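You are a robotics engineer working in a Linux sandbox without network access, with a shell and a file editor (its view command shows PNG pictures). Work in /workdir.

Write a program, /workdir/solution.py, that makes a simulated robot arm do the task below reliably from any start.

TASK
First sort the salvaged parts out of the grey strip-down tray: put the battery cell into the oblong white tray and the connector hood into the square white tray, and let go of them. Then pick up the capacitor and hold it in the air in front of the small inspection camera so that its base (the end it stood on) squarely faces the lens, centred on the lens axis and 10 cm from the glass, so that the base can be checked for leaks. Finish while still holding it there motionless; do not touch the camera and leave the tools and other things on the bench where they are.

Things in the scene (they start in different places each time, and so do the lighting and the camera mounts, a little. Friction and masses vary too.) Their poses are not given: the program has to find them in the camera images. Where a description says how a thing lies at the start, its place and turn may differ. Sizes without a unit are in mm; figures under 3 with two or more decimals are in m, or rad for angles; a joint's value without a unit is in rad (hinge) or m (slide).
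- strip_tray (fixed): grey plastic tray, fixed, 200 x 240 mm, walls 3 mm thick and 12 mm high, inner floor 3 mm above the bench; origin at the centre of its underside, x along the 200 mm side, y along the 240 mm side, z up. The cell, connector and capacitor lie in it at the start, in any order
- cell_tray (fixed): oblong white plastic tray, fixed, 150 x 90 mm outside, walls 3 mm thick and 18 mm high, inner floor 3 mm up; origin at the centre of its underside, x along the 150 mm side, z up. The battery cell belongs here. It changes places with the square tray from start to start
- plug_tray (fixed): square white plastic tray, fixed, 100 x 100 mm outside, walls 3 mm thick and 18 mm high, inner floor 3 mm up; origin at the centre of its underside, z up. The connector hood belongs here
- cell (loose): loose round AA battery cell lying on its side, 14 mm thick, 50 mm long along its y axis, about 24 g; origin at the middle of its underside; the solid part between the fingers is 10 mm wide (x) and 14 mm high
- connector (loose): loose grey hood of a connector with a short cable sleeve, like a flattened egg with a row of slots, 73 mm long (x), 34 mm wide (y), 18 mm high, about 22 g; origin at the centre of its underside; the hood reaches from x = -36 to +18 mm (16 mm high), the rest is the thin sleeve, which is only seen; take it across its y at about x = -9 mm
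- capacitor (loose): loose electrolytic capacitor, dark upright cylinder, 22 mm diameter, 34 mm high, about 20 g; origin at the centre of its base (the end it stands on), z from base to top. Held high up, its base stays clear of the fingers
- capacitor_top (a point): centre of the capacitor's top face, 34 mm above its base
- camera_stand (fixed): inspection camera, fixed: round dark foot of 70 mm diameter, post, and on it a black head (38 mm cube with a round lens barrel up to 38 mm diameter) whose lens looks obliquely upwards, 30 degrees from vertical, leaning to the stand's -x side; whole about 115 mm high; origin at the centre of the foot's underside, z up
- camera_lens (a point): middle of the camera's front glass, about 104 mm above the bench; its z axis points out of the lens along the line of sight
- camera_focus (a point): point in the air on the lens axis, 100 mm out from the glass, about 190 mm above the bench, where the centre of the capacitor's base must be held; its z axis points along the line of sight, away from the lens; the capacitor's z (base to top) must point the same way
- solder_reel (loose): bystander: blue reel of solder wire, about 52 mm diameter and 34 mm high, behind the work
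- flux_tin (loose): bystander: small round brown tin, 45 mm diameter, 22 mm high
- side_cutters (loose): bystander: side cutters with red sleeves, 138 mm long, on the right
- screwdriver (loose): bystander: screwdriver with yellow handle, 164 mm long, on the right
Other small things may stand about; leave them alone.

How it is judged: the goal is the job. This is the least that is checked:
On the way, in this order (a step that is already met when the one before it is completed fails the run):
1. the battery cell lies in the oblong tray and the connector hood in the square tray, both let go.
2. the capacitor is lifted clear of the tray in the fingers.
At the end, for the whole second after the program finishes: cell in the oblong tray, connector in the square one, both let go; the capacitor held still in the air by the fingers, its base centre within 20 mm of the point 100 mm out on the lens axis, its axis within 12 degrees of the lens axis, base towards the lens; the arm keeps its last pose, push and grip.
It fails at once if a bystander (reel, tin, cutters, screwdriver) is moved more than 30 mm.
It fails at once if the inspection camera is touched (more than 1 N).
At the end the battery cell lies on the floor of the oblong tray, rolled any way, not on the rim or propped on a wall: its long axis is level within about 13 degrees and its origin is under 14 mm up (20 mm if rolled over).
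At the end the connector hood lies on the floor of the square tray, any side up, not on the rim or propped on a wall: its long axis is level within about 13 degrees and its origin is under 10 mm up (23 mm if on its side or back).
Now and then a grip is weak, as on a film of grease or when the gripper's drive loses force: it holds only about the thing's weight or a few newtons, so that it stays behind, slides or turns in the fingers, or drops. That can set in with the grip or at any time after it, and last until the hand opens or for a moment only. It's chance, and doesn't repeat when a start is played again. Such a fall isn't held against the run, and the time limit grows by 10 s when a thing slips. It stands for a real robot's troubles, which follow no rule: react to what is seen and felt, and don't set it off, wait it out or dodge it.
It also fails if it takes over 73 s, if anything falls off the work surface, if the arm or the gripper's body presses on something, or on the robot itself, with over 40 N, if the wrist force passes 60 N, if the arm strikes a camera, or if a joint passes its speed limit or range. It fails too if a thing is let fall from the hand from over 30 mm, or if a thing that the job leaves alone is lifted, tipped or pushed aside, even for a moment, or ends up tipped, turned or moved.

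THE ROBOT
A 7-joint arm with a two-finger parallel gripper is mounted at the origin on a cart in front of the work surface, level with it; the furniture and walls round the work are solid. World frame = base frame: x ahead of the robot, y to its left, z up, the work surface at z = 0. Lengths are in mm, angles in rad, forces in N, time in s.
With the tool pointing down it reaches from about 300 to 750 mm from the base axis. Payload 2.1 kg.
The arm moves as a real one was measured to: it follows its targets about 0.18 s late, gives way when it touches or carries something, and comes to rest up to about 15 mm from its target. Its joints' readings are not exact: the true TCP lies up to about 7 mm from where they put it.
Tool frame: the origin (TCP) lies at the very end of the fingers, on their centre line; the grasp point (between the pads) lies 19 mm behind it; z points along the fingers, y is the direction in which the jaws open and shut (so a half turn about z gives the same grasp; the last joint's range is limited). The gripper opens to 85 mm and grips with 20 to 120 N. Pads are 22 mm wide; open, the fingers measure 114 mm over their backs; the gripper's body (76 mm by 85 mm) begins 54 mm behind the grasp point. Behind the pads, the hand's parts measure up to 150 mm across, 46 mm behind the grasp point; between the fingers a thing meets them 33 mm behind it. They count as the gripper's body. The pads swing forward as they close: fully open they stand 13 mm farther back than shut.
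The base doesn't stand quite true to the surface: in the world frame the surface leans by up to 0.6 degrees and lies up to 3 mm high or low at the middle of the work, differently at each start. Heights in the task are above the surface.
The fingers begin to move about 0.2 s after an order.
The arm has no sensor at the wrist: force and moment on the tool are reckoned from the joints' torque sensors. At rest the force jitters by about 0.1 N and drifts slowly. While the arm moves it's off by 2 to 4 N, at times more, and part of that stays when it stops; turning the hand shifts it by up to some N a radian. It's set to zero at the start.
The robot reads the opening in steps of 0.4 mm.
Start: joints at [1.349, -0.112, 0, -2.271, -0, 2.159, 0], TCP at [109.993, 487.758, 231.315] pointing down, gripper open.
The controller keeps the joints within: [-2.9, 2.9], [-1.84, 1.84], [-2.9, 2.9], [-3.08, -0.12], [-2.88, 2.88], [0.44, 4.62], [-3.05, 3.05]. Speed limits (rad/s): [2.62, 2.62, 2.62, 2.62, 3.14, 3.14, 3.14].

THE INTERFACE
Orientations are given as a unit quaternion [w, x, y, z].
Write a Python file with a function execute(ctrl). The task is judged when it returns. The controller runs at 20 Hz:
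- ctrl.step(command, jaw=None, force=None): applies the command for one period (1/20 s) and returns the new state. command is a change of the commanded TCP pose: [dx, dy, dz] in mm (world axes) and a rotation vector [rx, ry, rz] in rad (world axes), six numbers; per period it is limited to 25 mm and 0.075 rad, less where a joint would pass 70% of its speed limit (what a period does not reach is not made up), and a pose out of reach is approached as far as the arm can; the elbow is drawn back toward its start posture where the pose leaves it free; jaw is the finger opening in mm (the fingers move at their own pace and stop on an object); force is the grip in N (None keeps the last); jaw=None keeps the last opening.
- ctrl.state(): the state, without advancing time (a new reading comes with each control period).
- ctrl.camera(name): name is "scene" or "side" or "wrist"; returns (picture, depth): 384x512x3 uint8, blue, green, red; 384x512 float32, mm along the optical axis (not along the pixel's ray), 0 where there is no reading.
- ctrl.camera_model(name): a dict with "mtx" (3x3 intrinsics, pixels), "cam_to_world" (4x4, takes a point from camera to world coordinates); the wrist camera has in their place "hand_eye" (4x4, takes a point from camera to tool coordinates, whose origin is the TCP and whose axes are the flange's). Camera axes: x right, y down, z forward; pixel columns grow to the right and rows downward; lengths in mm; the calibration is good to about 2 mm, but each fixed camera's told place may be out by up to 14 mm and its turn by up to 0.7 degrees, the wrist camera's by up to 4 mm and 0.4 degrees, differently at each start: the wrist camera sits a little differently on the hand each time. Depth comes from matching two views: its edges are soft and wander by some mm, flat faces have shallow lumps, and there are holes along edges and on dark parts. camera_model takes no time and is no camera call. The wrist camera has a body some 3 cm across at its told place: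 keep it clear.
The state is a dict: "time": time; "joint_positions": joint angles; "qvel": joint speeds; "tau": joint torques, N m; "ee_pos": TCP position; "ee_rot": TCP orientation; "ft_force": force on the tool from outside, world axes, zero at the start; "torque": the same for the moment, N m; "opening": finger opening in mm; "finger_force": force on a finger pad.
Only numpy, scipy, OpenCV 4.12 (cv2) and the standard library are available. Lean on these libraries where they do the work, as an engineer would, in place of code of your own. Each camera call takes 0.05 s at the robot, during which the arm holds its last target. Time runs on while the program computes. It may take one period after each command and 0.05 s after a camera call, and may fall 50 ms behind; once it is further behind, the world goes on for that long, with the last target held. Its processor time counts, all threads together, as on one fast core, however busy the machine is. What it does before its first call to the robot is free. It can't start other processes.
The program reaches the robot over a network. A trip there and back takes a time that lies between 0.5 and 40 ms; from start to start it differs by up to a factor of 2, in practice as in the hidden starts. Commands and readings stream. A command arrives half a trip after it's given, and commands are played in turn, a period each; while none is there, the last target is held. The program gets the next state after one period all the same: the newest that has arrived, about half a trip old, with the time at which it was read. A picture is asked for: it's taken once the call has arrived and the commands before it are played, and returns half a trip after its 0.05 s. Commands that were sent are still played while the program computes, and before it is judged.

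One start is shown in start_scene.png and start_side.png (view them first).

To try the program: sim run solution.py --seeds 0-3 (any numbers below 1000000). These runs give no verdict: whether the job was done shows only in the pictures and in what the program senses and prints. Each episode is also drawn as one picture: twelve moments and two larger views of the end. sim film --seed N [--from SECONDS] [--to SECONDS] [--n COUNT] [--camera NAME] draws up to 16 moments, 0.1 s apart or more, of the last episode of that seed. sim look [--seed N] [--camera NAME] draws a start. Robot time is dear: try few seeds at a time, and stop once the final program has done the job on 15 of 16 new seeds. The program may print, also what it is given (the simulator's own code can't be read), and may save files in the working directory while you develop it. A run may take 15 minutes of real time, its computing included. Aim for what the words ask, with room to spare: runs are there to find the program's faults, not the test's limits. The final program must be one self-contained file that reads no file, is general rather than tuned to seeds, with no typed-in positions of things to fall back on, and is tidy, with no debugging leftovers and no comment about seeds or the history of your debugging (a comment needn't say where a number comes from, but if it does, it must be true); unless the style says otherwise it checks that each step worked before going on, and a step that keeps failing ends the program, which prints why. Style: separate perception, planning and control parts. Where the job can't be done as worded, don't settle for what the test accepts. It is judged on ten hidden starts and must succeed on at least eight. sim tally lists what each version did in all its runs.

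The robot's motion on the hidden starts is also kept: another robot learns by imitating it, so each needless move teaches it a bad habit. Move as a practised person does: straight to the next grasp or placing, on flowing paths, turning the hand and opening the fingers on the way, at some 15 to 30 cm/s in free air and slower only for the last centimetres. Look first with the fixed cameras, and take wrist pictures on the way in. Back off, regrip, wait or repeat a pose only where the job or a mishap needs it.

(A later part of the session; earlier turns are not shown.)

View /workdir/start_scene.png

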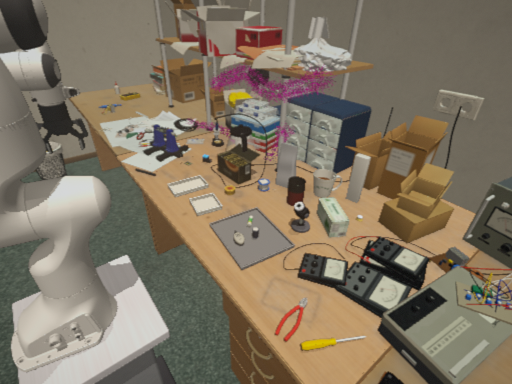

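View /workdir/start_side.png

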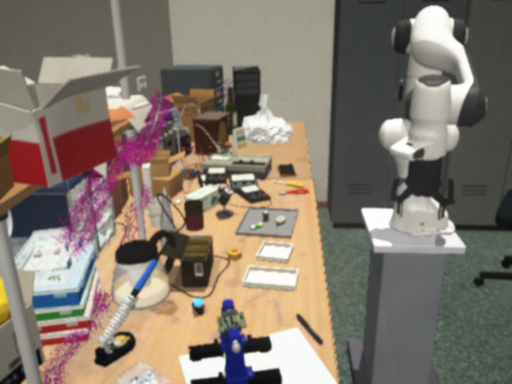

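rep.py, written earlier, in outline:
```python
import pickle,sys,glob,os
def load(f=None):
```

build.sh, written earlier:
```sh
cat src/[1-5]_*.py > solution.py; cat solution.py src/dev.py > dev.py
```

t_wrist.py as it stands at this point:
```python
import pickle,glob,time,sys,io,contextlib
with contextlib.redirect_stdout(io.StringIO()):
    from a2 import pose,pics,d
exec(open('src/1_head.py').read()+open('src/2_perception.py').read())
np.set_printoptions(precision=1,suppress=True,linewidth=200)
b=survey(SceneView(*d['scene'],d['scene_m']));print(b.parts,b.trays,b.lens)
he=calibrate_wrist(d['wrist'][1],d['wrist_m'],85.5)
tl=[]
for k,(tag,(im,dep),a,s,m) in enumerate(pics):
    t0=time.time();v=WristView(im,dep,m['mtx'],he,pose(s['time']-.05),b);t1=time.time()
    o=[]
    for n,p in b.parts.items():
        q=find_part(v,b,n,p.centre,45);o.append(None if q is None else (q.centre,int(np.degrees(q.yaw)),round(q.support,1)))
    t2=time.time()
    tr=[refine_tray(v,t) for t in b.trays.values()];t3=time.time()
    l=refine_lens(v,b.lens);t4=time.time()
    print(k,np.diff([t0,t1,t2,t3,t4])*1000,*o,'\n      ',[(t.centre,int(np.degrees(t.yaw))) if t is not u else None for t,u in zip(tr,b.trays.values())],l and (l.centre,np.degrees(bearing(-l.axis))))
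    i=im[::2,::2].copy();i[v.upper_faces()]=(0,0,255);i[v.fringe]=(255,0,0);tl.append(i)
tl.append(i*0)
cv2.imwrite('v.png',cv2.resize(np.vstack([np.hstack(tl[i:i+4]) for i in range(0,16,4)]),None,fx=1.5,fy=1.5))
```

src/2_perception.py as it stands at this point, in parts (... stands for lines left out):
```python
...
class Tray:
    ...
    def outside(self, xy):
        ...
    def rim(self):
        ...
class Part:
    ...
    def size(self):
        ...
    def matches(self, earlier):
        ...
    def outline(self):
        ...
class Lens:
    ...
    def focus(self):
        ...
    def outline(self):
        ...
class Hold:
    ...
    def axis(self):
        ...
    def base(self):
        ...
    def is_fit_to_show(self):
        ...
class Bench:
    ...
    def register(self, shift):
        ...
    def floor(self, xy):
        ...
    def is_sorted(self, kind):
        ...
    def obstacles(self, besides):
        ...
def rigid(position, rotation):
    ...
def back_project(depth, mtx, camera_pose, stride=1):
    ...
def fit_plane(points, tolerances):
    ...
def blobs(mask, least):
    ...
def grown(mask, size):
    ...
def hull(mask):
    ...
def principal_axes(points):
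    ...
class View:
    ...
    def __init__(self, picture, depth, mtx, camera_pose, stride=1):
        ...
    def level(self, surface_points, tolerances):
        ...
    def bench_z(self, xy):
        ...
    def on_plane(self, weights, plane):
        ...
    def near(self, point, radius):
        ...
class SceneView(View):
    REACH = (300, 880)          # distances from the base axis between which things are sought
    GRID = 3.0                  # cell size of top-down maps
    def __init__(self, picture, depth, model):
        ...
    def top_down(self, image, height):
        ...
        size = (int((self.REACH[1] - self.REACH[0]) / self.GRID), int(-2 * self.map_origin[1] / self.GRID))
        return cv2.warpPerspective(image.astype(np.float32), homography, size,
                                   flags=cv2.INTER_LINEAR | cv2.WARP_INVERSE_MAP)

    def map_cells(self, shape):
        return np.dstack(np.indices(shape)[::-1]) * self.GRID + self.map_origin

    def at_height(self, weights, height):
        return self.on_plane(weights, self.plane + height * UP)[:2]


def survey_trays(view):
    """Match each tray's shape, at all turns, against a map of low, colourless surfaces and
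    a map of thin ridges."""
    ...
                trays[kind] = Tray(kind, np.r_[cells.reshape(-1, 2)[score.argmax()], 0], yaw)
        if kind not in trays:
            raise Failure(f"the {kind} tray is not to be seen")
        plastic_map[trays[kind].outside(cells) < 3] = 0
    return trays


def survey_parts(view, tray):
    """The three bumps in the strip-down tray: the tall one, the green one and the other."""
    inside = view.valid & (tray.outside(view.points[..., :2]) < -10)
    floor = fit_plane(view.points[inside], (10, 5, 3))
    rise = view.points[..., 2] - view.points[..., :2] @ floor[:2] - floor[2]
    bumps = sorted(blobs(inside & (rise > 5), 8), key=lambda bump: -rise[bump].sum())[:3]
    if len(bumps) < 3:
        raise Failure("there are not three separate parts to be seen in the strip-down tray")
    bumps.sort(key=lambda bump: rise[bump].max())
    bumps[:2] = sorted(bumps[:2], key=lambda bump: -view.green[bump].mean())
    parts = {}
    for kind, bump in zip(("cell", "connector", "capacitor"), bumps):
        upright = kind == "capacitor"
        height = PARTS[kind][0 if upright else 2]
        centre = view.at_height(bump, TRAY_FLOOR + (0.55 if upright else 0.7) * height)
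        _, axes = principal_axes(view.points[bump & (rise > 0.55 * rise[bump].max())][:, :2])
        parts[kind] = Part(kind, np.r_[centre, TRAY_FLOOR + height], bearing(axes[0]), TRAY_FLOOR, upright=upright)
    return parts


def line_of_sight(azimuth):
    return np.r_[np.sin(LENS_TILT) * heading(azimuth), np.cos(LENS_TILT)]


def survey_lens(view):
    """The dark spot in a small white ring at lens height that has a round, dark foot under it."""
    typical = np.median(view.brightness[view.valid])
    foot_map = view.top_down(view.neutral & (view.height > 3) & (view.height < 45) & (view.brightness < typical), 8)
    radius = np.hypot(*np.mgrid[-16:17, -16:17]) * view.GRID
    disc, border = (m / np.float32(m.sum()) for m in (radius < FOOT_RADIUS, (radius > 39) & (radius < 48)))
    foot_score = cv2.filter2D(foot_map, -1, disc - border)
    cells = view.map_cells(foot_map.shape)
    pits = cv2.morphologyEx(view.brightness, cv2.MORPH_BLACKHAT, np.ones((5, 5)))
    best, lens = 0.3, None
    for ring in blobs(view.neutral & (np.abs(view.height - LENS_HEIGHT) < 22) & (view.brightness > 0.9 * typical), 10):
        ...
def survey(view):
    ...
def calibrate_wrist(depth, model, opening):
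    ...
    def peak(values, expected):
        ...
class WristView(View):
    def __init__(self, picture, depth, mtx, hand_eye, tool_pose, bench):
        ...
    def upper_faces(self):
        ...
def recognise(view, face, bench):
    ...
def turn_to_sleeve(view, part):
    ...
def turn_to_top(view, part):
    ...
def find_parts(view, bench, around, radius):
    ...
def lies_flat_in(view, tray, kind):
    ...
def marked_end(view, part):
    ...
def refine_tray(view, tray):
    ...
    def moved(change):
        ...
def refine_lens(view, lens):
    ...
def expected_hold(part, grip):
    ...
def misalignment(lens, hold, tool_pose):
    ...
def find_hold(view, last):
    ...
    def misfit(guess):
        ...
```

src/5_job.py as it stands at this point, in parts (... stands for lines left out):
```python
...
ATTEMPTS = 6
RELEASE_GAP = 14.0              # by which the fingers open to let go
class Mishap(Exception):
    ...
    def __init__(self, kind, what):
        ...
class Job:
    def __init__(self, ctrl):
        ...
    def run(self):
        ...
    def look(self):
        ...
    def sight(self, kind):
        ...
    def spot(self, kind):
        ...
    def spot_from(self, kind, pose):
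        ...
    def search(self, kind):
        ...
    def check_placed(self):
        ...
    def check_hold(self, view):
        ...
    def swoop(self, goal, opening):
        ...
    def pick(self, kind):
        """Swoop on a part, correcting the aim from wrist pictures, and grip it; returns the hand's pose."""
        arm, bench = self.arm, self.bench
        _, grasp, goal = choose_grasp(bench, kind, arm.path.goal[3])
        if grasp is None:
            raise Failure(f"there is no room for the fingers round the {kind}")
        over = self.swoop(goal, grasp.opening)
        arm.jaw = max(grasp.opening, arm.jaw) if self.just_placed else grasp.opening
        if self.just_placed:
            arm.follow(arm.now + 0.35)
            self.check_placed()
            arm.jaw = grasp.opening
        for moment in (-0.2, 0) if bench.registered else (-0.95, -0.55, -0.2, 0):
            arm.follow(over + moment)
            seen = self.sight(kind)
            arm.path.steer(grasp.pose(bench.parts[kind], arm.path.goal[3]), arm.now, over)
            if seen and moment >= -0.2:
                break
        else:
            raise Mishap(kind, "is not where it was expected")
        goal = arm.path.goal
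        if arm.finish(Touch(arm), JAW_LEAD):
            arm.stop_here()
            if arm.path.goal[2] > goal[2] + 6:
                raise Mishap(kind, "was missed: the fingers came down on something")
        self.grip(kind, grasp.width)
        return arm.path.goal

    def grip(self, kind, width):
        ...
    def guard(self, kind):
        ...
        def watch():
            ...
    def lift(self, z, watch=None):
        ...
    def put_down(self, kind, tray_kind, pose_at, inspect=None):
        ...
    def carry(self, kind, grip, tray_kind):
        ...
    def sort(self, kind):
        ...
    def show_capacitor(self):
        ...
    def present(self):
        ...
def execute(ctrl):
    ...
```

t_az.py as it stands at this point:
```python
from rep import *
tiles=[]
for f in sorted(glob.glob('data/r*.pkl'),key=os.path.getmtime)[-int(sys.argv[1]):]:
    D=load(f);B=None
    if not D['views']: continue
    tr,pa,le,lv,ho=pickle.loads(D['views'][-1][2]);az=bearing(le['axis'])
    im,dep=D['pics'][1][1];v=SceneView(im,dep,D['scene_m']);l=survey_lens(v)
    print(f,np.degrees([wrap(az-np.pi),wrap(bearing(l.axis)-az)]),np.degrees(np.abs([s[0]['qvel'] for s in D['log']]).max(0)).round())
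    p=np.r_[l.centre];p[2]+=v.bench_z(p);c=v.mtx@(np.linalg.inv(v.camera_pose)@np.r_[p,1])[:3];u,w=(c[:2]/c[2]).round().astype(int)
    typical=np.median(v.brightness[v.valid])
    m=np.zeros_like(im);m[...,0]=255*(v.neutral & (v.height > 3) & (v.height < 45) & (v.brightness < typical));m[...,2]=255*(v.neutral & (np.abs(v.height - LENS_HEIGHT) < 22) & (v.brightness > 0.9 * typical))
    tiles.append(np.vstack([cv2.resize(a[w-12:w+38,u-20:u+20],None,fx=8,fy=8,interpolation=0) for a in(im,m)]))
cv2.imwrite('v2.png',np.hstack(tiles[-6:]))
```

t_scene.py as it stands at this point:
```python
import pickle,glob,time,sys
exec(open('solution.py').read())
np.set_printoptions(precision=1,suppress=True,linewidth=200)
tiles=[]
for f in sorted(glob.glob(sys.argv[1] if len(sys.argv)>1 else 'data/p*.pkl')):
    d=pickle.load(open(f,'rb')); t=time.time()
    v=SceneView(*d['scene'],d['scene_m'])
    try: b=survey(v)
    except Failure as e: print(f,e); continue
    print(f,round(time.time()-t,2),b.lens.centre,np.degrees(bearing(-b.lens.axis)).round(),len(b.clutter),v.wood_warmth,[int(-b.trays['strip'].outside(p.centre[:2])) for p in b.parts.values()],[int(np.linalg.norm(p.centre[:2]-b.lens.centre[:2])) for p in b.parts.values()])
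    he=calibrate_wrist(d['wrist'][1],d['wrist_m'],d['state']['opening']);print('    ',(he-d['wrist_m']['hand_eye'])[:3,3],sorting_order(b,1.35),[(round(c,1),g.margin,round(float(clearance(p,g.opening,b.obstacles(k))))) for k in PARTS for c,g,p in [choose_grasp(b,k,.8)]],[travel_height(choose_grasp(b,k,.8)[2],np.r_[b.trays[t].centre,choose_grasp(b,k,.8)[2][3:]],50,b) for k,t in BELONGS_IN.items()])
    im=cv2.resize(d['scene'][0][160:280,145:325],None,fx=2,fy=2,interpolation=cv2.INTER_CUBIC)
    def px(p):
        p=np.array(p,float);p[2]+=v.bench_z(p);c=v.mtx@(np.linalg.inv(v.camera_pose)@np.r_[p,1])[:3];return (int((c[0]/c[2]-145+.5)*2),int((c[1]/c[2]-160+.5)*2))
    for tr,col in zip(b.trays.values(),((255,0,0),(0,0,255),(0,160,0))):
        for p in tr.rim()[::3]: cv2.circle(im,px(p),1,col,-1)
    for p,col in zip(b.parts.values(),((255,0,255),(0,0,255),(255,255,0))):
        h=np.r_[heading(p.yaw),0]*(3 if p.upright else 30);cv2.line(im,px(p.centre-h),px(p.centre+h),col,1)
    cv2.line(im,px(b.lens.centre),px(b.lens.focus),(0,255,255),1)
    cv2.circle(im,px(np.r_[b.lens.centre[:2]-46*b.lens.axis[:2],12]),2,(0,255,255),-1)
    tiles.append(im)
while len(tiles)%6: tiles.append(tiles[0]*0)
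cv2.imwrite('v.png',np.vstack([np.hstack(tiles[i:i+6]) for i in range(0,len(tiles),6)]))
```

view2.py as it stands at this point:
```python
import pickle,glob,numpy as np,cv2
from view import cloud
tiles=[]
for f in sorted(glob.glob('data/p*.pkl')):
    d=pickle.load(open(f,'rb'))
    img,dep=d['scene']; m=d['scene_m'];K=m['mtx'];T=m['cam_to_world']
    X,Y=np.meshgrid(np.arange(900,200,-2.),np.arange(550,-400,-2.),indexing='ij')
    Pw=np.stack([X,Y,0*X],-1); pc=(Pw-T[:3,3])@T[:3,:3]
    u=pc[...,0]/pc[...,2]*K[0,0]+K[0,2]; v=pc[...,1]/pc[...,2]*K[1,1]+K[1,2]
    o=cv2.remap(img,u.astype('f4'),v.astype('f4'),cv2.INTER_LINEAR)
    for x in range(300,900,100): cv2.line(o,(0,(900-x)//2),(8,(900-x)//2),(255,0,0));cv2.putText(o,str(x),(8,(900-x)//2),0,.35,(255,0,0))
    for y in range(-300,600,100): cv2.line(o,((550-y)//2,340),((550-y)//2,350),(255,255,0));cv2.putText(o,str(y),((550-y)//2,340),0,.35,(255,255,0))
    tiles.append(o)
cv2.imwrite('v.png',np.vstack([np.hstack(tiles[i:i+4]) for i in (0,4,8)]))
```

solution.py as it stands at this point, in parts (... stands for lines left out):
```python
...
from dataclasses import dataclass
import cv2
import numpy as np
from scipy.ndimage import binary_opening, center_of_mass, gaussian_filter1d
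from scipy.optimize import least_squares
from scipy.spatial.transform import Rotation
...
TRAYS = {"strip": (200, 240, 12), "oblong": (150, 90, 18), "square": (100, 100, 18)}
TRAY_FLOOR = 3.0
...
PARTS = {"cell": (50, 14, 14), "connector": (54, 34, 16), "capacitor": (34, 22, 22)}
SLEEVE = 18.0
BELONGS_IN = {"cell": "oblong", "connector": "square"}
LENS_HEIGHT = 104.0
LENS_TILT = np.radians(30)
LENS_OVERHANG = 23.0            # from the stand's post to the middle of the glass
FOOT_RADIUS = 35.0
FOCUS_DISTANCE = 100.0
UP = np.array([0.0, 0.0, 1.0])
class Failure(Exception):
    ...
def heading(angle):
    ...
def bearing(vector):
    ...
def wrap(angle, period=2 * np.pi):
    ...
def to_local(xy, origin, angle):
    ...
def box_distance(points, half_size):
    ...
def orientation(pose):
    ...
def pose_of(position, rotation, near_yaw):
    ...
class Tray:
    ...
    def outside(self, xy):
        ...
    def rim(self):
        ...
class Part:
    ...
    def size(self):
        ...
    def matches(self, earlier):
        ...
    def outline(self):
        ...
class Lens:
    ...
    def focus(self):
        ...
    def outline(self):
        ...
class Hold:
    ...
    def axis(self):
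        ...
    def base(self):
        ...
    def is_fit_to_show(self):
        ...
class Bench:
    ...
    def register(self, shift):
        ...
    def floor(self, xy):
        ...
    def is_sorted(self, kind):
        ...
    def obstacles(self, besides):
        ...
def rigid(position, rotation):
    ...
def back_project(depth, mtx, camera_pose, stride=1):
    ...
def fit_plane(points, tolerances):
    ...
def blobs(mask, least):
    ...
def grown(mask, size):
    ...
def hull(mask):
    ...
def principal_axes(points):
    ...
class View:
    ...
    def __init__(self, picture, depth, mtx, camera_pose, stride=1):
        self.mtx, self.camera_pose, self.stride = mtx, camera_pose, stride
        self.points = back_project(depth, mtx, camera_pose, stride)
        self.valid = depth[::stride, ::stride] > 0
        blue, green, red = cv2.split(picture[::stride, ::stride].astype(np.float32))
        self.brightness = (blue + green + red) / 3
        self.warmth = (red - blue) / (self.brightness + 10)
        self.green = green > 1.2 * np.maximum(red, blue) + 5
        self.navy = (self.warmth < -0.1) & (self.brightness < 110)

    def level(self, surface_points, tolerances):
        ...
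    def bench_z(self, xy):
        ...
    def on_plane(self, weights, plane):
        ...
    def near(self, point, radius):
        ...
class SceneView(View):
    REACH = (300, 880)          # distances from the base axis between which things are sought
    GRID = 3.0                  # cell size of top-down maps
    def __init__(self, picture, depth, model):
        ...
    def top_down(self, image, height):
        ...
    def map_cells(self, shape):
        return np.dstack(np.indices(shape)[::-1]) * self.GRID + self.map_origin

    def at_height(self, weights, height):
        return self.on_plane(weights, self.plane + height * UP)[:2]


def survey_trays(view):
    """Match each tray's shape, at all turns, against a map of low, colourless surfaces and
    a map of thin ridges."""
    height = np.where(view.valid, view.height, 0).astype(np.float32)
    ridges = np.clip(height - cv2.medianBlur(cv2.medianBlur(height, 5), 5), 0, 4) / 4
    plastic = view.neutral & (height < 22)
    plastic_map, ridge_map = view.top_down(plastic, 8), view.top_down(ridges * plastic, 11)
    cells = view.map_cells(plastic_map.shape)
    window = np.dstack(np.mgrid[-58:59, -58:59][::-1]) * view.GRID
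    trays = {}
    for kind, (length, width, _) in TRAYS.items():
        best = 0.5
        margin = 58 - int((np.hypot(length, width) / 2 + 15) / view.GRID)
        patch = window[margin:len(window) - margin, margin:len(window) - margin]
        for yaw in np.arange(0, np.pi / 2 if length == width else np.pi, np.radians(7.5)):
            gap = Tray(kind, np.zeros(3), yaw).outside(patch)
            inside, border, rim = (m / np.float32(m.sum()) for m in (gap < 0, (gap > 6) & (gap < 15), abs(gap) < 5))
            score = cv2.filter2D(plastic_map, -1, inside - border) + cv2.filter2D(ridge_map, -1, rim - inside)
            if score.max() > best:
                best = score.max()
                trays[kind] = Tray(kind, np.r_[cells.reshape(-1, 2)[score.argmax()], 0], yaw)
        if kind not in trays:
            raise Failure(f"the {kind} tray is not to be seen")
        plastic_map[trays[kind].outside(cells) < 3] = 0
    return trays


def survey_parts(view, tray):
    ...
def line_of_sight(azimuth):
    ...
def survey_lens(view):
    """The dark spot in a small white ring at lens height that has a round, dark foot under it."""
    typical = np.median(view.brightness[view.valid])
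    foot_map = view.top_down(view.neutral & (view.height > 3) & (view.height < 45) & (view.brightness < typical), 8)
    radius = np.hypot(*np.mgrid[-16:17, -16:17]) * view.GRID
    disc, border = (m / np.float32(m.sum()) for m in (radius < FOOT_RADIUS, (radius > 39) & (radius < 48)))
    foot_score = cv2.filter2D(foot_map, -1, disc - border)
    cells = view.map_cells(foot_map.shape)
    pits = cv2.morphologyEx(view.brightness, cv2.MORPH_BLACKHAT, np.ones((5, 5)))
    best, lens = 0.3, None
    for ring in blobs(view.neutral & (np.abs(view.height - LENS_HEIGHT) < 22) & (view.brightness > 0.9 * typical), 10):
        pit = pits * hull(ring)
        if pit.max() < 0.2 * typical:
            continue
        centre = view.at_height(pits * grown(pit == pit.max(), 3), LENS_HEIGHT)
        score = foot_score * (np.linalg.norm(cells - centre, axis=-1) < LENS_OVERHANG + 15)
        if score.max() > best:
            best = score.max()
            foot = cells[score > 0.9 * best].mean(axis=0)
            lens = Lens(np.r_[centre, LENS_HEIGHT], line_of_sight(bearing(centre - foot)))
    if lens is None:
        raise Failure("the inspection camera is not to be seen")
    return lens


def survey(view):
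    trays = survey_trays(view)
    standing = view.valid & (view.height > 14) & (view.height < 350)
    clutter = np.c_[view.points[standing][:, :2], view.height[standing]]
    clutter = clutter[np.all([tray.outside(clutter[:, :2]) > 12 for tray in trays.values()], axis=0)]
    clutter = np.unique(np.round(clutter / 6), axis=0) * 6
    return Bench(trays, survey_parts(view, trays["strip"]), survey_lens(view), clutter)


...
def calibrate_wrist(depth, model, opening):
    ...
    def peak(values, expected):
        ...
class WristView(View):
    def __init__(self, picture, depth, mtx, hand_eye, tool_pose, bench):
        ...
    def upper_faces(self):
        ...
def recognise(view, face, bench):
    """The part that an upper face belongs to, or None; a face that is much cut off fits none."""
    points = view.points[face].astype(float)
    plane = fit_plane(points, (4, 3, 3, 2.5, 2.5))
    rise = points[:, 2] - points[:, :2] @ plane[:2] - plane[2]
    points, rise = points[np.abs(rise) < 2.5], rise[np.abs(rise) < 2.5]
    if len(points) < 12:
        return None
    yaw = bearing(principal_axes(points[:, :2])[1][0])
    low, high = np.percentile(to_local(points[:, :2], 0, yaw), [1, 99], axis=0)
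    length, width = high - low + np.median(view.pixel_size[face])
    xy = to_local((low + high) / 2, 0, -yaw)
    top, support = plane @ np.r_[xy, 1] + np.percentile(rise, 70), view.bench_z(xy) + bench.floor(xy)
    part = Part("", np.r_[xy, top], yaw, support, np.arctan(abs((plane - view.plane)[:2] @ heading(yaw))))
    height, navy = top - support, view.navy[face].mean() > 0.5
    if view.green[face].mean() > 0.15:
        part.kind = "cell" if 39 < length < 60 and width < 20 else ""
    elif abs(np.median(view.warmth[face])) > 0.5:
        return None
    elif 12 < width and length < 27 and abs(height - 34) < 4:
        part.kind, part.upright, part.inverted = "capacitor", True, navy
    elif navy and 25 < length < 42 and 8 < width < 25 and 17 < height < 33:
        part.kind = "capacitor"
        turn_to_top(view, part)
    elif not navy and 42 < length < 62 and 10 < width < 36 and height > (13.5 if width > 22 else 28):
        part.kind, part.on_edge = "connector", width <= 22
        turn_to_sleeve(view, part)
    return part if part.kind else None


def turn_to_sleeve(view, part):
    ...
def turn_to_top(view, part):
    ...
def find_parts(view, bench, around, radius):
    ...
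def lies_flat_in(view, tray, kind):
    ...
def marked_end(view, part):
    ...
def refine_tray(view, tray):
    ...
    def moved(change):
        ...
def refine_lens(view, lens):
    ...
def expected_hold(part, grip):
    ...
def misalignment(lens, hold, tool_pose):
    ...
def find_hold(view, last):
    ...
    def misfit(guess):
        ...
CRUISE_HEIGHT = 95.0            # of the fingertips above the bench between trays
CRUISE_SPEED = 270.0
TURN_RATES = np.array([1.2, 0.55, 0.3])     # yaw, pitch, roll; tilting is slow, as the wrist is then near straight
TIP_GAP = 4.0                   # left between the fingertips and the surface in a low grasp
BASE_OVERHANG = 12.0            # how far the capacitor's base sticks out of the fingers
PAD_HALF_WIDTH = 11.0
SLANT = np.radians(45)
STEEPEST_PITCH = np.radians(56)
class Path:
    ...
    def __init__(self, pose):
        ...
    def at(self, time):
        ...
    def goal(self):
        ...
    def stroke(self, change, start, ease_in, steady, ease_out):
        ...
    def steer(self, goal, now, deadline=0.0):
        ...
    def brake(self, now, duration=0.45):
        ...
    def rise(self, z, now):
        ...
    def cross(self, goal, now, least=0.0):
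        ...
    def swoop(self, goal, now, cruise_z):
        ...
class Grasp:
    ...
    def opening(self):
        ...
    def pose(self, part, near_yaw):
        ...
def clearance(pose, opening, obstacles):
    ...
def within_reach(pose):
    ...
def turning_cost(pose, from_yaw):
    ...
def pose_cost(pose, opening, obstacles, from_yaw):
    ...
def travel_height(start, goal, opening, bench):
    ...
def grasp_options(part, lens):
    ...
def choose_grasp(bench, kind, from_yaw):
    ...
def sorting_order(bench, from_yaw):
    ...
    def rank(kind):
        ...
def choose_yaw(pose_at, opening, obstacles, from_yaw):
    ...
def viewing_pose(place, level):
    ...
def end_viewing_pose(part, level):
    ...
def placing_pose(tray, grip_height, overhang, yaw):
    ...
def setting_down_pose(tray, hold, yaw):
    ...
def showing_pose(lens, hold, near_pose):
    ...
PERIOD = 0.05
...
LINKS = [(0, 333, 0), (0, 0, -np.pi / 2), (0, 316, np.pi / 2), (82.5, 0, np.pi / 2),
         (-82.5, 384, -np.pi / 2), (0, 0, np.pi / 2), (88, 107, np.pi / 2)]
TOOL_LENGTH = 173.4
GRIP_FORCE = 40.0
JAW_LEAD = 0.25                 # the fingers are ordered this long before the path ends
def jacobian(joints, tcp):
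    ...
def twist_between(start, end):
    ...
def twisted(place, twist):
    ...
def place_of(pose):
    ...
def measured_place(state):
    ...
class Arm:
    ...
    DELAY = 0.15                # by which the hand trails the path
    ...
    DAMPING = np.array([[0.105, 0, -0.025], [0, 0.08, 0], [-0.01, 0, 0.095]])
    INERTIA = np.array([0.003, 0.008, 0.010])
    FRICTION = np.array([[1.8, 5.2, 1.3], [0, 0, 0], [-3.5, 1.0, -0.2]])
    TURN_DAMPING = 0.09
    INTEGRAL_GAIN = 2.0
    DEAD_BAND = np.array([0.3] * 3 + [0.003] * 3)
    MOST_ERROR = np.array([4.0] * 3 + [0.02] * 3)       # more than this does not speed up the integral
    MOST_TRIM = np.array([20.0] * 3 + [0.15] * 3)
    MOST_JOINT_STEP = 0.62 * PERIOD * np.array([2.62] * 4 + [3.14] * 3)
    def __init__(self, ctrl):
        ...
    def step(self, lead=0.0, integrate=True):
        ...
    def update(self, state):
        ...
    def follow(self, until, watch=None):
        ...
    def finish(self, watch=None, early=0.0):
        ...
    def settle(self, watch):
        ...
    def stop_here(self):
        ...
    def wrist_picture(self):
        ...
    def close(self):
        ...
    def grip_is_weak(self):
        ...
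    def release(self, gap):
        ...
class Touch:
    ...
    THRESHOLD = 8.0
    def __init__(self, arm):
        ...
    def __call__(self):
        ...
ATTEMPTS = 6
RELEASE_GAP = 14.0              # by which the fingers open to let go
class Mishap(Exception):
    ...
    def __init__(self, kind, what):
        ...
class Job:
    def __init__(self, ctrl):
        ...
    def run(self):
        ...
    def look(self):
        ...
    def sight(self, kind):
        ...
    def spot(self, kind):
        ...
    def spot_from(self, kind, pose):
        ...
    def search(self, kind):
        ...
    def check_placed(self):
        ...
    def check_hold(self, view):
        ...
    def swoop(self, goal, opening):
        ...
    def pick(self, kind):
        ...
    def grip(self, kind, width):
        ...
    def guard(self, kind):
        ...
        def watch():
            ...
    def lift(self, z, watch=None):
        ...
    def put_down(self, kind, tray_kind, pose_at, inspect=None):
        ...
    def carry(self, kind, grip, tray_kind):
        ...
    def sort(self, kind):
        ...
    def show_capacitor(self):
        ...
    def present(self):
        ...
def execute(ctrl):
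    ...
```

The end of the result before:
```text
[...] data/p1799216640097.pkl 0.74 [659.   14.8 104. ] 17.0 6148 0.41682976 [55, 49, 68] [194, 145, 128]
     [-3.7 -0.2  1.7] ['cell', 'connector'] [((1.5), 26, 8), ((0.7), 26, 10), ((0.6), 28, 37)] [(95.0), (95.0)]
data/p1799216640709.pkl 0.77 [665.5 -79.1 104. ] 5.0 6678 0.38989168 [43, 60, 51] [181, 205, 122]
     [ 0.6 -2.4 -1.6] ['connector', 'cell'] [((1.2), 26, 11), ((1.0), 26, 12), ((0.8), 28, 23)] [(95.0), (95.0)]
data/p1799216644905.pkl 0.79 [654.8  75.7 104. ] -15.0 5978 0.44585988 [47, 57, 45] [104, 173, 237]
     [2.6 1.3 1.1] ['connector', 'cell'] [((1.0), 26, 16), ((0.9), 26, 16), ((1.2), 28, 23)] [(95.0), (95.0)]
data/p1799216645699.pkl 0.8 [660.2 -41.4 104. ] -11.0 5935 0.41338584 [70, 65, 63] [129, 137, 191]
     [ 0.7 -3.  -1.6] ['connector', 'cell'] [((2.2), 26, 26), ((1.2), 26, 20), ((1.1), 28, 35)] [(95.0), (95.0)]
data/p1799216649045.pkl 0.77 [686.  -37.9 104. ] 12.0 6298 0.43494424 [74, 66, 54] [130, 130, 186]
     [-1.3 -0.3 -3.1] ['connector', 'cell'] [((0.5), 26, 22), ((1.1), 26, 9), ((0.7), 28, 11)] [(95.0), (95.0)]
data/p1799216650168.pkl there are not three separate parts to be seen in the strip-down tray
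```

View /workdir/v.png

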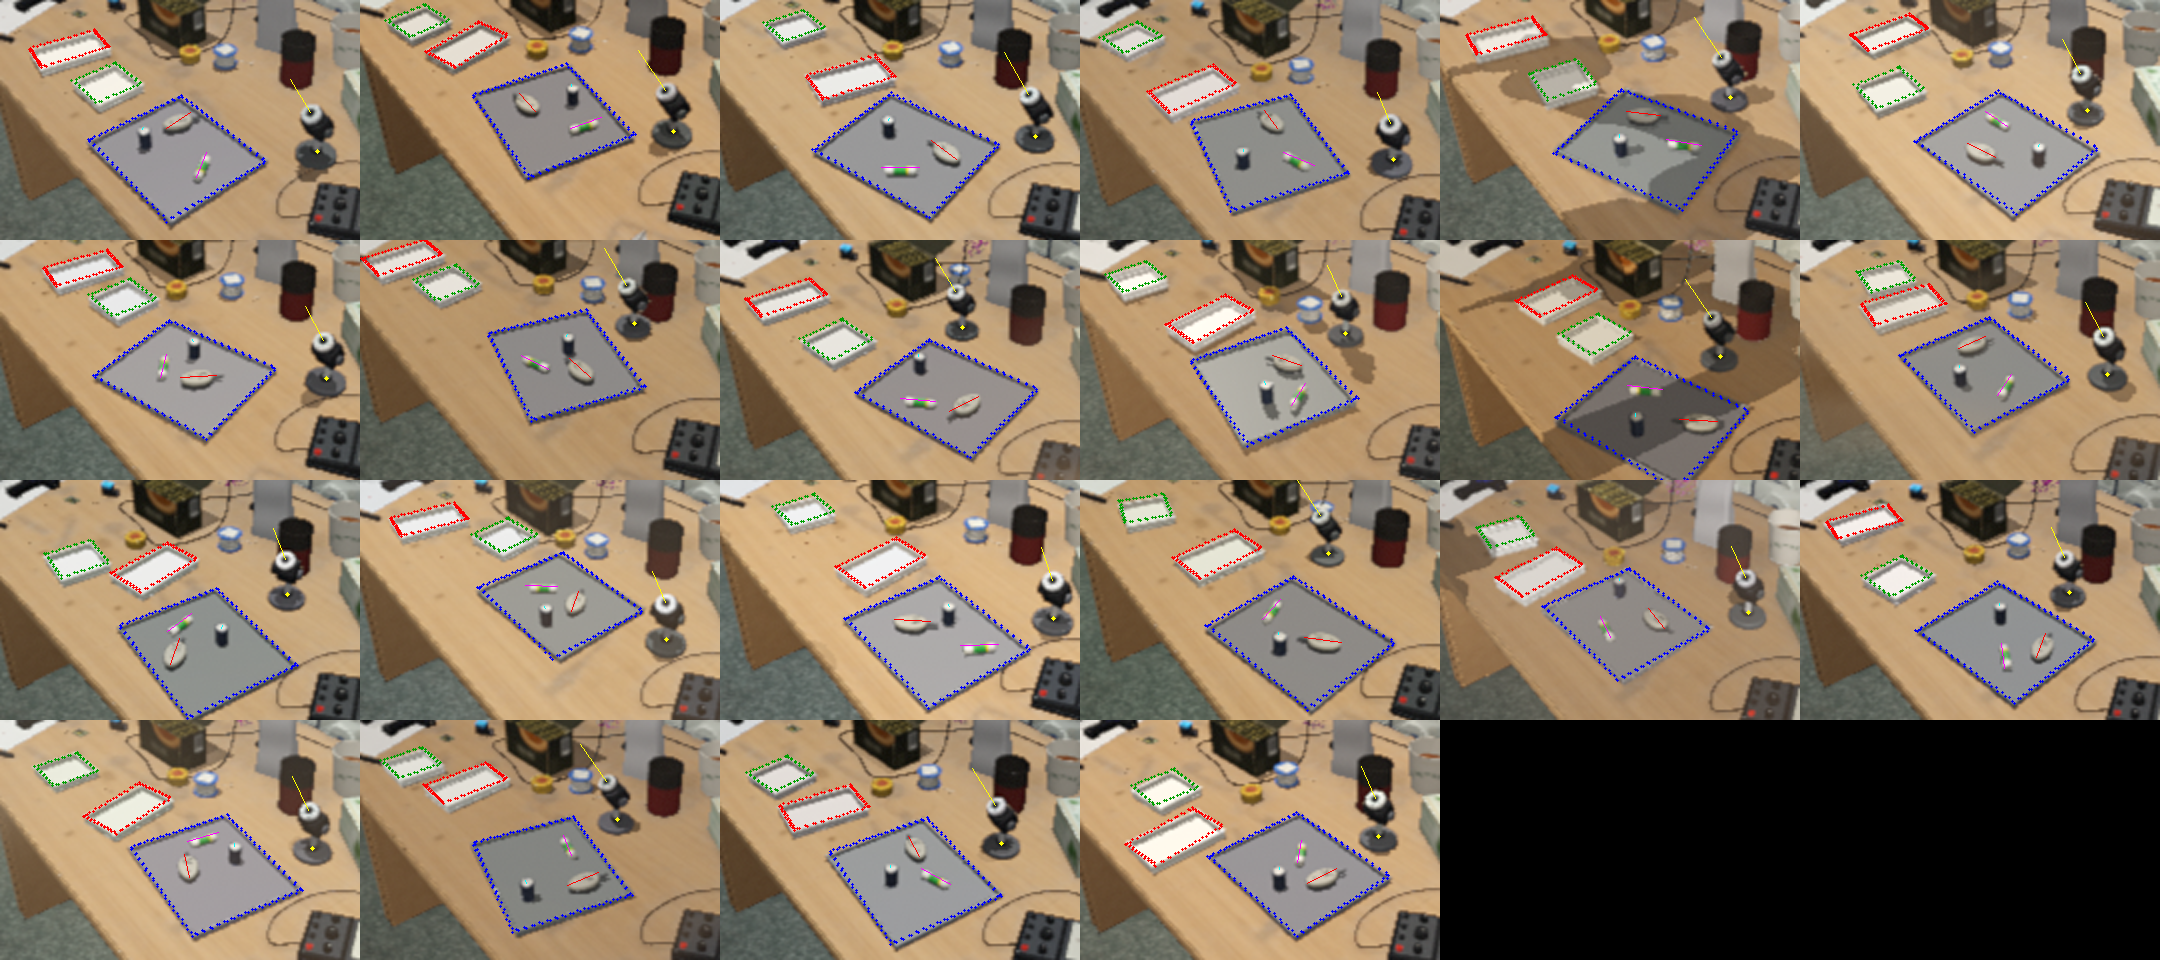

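```bash
cd /workdir; python3 - <<'E'
s=open('src/2_perception.py').read()
a=s.index('def survey_parts');b=s.index('def line_of_sight')
s=s[:a]+'''def survey_parts(view, tray):
    """The parts in the strip-down tray. They may overlap in the picture, so they are taken out
    one by one: the tall one, the green one, and the largest bump that is left."""
    inside = view.valid & (tray.outside(view.points[..., :2]) < -12)
    floor = fit_plane(view.points[inside], (10, 5, 3))
    rise = inside * (view.points[..., 2] - view.points[..., :2] @ floor[:2] - floor[2])

    def largest(mask, kind):
        found = max(blobs(mask, 3), key=np.sum, default=None)
        if found is None:
            raise Failure(f"the {kind} is not to be seen in the strip-down tray")
        return found

    def lying(kind, xy, mask):
        _, axes = principal_axes(view.points[mask & (rise > 0.55 * rise[mask].max())][:, :2])
        return Part(kind, np.r_[xy, TRAY_FLOOR + PARTS[kind][2]], bearing(axes[0]), TRAY_FLOOR)

    length, diameter, _ = PARTS["capacitor"]
    xy = view.at_height(largest(rise > max(21, 0.72 * rise.max()), "capacitor"), TRAY_FLOOR + 0.8 * length)
    capacitor = Part("capacitor", np.r_[xy, TRAY_FLOOR + length], 0.0, TRAY_FLOOR, upright=True)
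    rise[view.silhouette(xy, TRAY_FLOOR + length, diameter / 2 + 2)] = 0

    xy = view.at_height(largest(inside & view.green, "cell"), TRAY_FLOOR + 9)
    hood = largest((rise > 8) & ~view.near(xy, 28), "connector")
    hood_xy = view.at_height(hood, TRAY_FLOOR + 12)
    cell = lying("cell", xy, largest((rise > 4) & view.near(xy, 30) & ~grown(hood, 3), "cell"))
    return {"cell": cell, "connector": lying("connector", hood_xy, hood), "capacitor": capacitor}


'''+s[b:]
s=s.replace('''    def at_height(self, weights, height):
''','''    def silhouette(self, xy, height, radius):
        """The pixels covered by an upright cylinder on the bench."""
        ring = xy + radius * heading(np.linspace(0, 2 * np.pi, 12)).T
        points = np.vstack([np.c_[ring, self.bench_z(ring) + z, np.ones(12)] for z in (0, height)])
        pixels = points @ (self.mtx @ np.linalg.inv(self.camera_pose)[:3]).T
        outline = cv2.convexHull(np.round(pixels[:, :2] / pixels[:, 2:]).astype(np.int32))
        return cv2.fillConvexPoly(np.zeros(self.valid.shape, np.uint8), outline, 1) > 0

    def at_height(self, weights, height):
        """Where the ray through the middle of the weighted pixels is so high above the bench."""
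''')
open('src/2_perception.py','w').write(s)
s=open('src/5_job.py').read()
s=s.replace('''            if seen and moment >= -0.2:
                break
        else:
            raise Mishap(kind, "is not where it was expected")
        goal = arm.path.goal
''','''            if seen and moment >= -0.2:
                break
        goal = arm.path.goal
        late = goal - arm.path.at(over + 0.35)[0]       # still to go when the fingers get down to the part
        if not seen or np.linalg.norm(late[:2]) > grasp.margin / 2 or abs(late[3]) > np.radians(15):
            raise Mishap(kind, "is not where it was expected")
''')
open('src/5_job.py','w').write(s)
E
sh build.sh; cat > t_sp.py <<'E'
from rep import *
import time
# scene estimates against the wrist camera's, over all logged runs
E=[]
for f in sorted(glob.glob('data/r*.pkl')):
    D=load(f);b=survey(SceneView(*D['pics'][1][1],D['scene_m']));got={}
    for k,(tm,im,v,B,h) in enumerate(views(D)):
        if k>2:break
        got.update(find_parts(v,B,B.trays['strip'].centre,140))
    if len(got)==3:
        d=np.array([got[k].centre-b.parts[k].centre for k in PARTS]);E.append(np.r_[(d-d.mean(0))[:,:2].ravel(),[np.degrees(wrap(got[k].yaw-b.parts[k].yaw,np.pi)) for k in BELONGS_IN],d.mean(0)])
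print(np.unique(np.round(E),axis=0))
E
python3 t_sp.py; cp data/old/* data/; sed -i 's/160:280,145:325/175:275,195:315/; s/-145+/-195+/; s/-160+/-175+/; s/fx=2,fy=2/fx=3,fy=3/; s/+.5)\*2/+.5)*3/g; s/for p in tr.rim()\[::3\]/for p in tr.rim()[::17]/' t_scene.py; python3 t_scene.py | grep -v '^  ' | cut -c1-90 | grep -c "104"
```

View /workdir/v.png

```text
[[ -3.  -2.   6.   3.  -3.  -1.   4.   3.  -6.  -1.   3.]
 [ -3.   3.   5.  -1.  -2.  -1.   2.  -5.   5. -11.   6.]
 [ -2.   0.   3.   2.  -1.  -2.  -0.   2.   8.  -4.   1.]
 [ -2.   1.   1.   2.   0.  -2.   1.   2.   9.  -4.   1.]
 [ -2.   1.   2.   2.   0.  -2.  -0.   2.   9.  -4.   1.]
 [ -2.   4.   2.  -4.   0.   0.   1.   7.  11.  -4.   5.]
 [ -1.  -1.   0.   1.   0.   1.   3.   1.   9.  -1.   5.]
 [ -1.   1.   1.   2.  -0.  -2.   1.  -0.   7.  -6.  -0.]
 [ -0.  -3.  -0.   0.   0.   3.   8.  -2.   7.  -1.   2.]
 [  0.   2.   0.  -1.  -0.  -1.   1.  -1.   3.   1.   3.]
 [  1.  -0.  -1.   0.   0.   0.   1.  10.  15.  -5.   4.]
 [  1.   1.   2.   1.  -3.  -3.  -1.  -0.  15. -12.   1.]
 [  1.   2.   1.   1.  -3.  -3.  -2.   1.  16. -11.   2.]
 [  1.   2.   2.   1.  -2.  -3.  -2.   1.  15. -11.   2.]
 [  2.   0.   0.   2.  -2.  -2.   3.  -0.  18.  -1.   6.]]
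36
```

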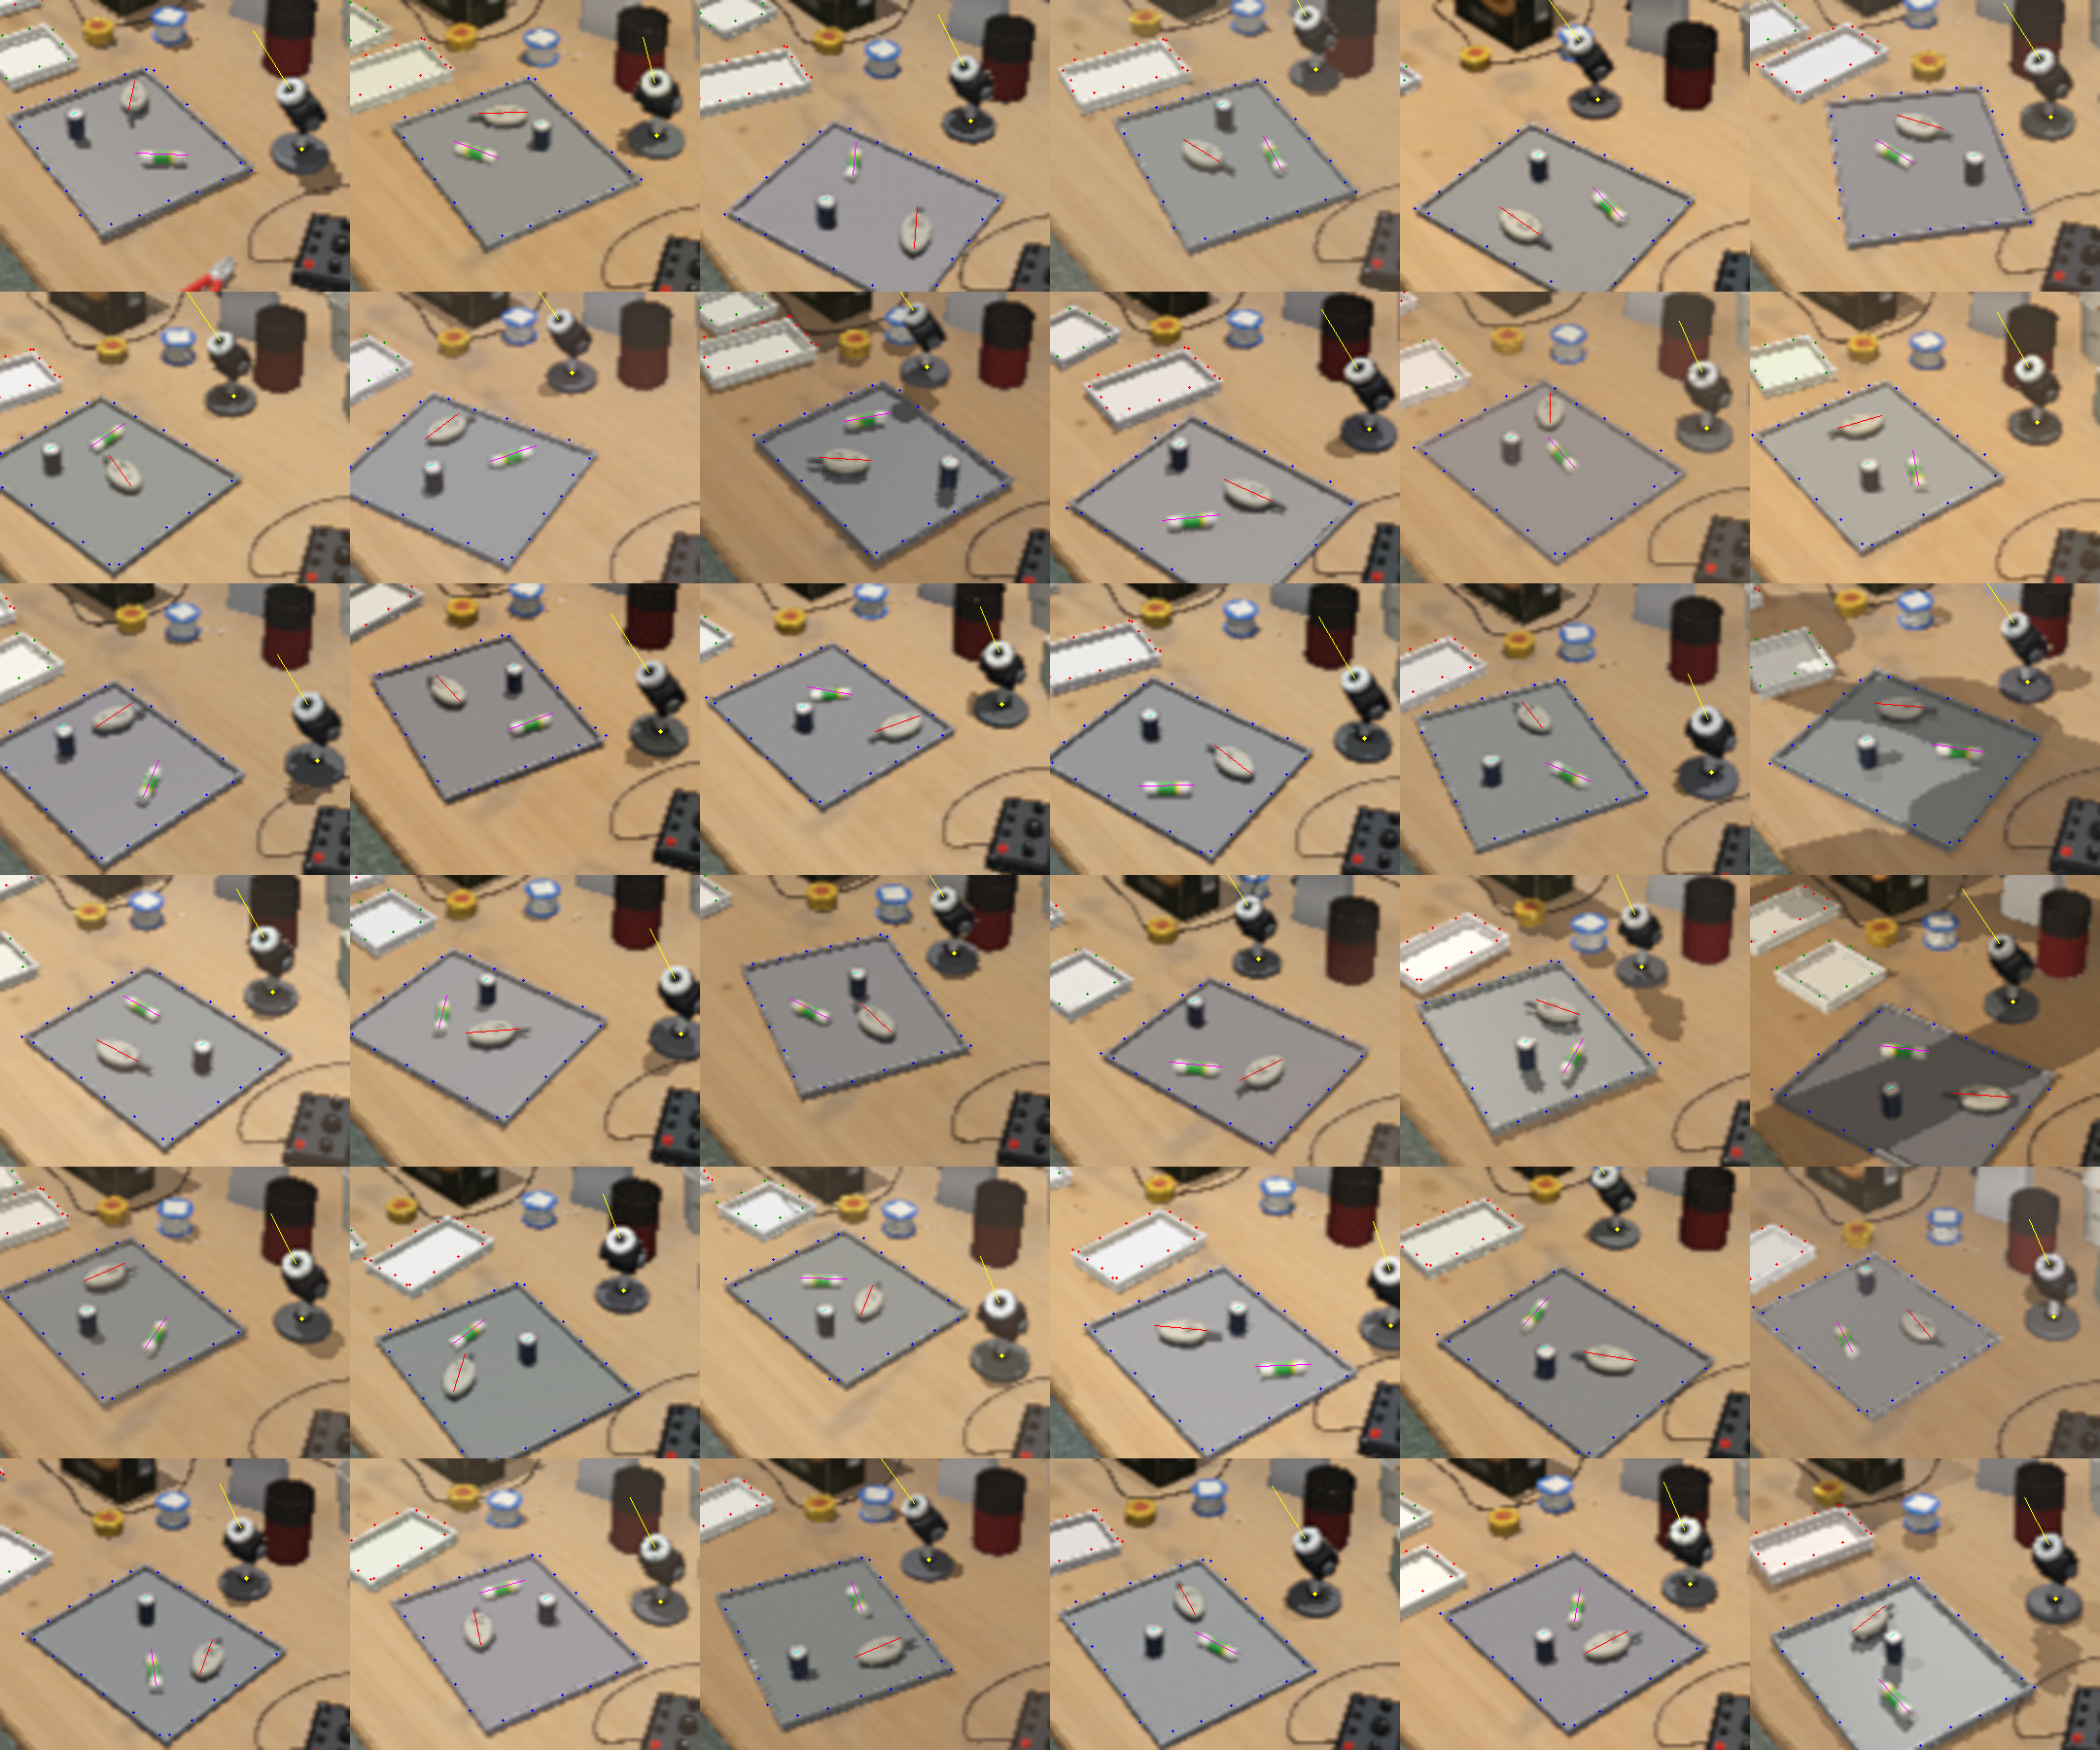

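```bash
cd /workdir; python3 - <<'E'
s=open('src/2_perception.py').read()
s=s.replace("        self.green = green > 1.2 * np.maximum(red, blue) + 5\n","        self.greenness = (green - np.maximum(red, blue)) / (self.brightness + 10)\n")
s=s.replace('largest(inside & view.green, "cell")','largest(inside & (view.greenness > 0.55 * view.greenness[rise > 3].max()), "cell")')
s=s.replace("view.green[face].mean() > 0.15","np.percentile(view.greenness[face], 80) > 0.12")
open('src/2_perception.py','w').write(s)
E
sh build.sh; cat > t_margin.py <<'E'
from rep import *
src=open('solution.py').read()
a=src.index('def survey_trays');b=src.index('def survey(')
exec(src[a:b].replace("        plastic_map[trays","        M.append(best)\n        plastic_map[trays").replace("        if score.max() > best:\n            best = score.max()\n            foot","        C.append((score.max(),pit.max()/typical,ring.sum()))\n        if score.max() > best:\n            best = score.max()\n            foot"))
R=[];np.set_printoptions(precision=2)
for f in sorted(glob.glob('data/p*.pkl')):
    d=pickle.load(open(f,'rb'));M=[];C=[(0,0,0)];v=SceneView(*d['scene'],d['scene_m']);b=survey(v);C.sort()
    ins=v.valid&(b.trays['strip'].outside(v.points[...,:2])<-12);near=v.near(b.parts['cell'].centre,25)
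    R.append(M+list(C[-1])+[C[-2][0],v.greenness[ins&near].max(),v.greenness[ins&~near].max(),np.median(v.warmth[ins])/v.wood_warmth,np.median(v.warmth[v.near(b.trays['square'].centre,40)])/v.wood_warmth])
print('tray scores x3, foot, pit, ring px, runner-up, green, other green, warmth grey, warmth white');print(np.percentile(R,[0,10,50,100],axis=0))
G={k:[] for k in PARTS}
for f in sorted(glob.glob('data/r*.pkl')):
  for tm,im,v,B,h in views(load(f)):
    for face in blobs(v.upper_faces()&v.valid,15):
        p=recognise(v,face,B)
        if p and B.floor(p.centre[:2]): G[p.kind].append(np.percentile(v.greenness[face],80))
print({k:(len(x),np.percentile(x,[0,50,100])) for k,x in G.items()})
E
python3 t_margin.py
```

```text
Traceback (most recent call last):
  File "/workdir/t_margin.py", line 9, in <module>
    R.append(M+list(C[-1])+[C[-2][0],v.greenness[ins&near].max(),v.greenness[ins&~near].max(),np.median(v.warmth[ins])/v.wood_warmth,np.median(v.warmth[v.near(b.trays['square'].centre,40)])/v.wood_warmth])
                            ~^^^^
IndexError: list index out of range
```

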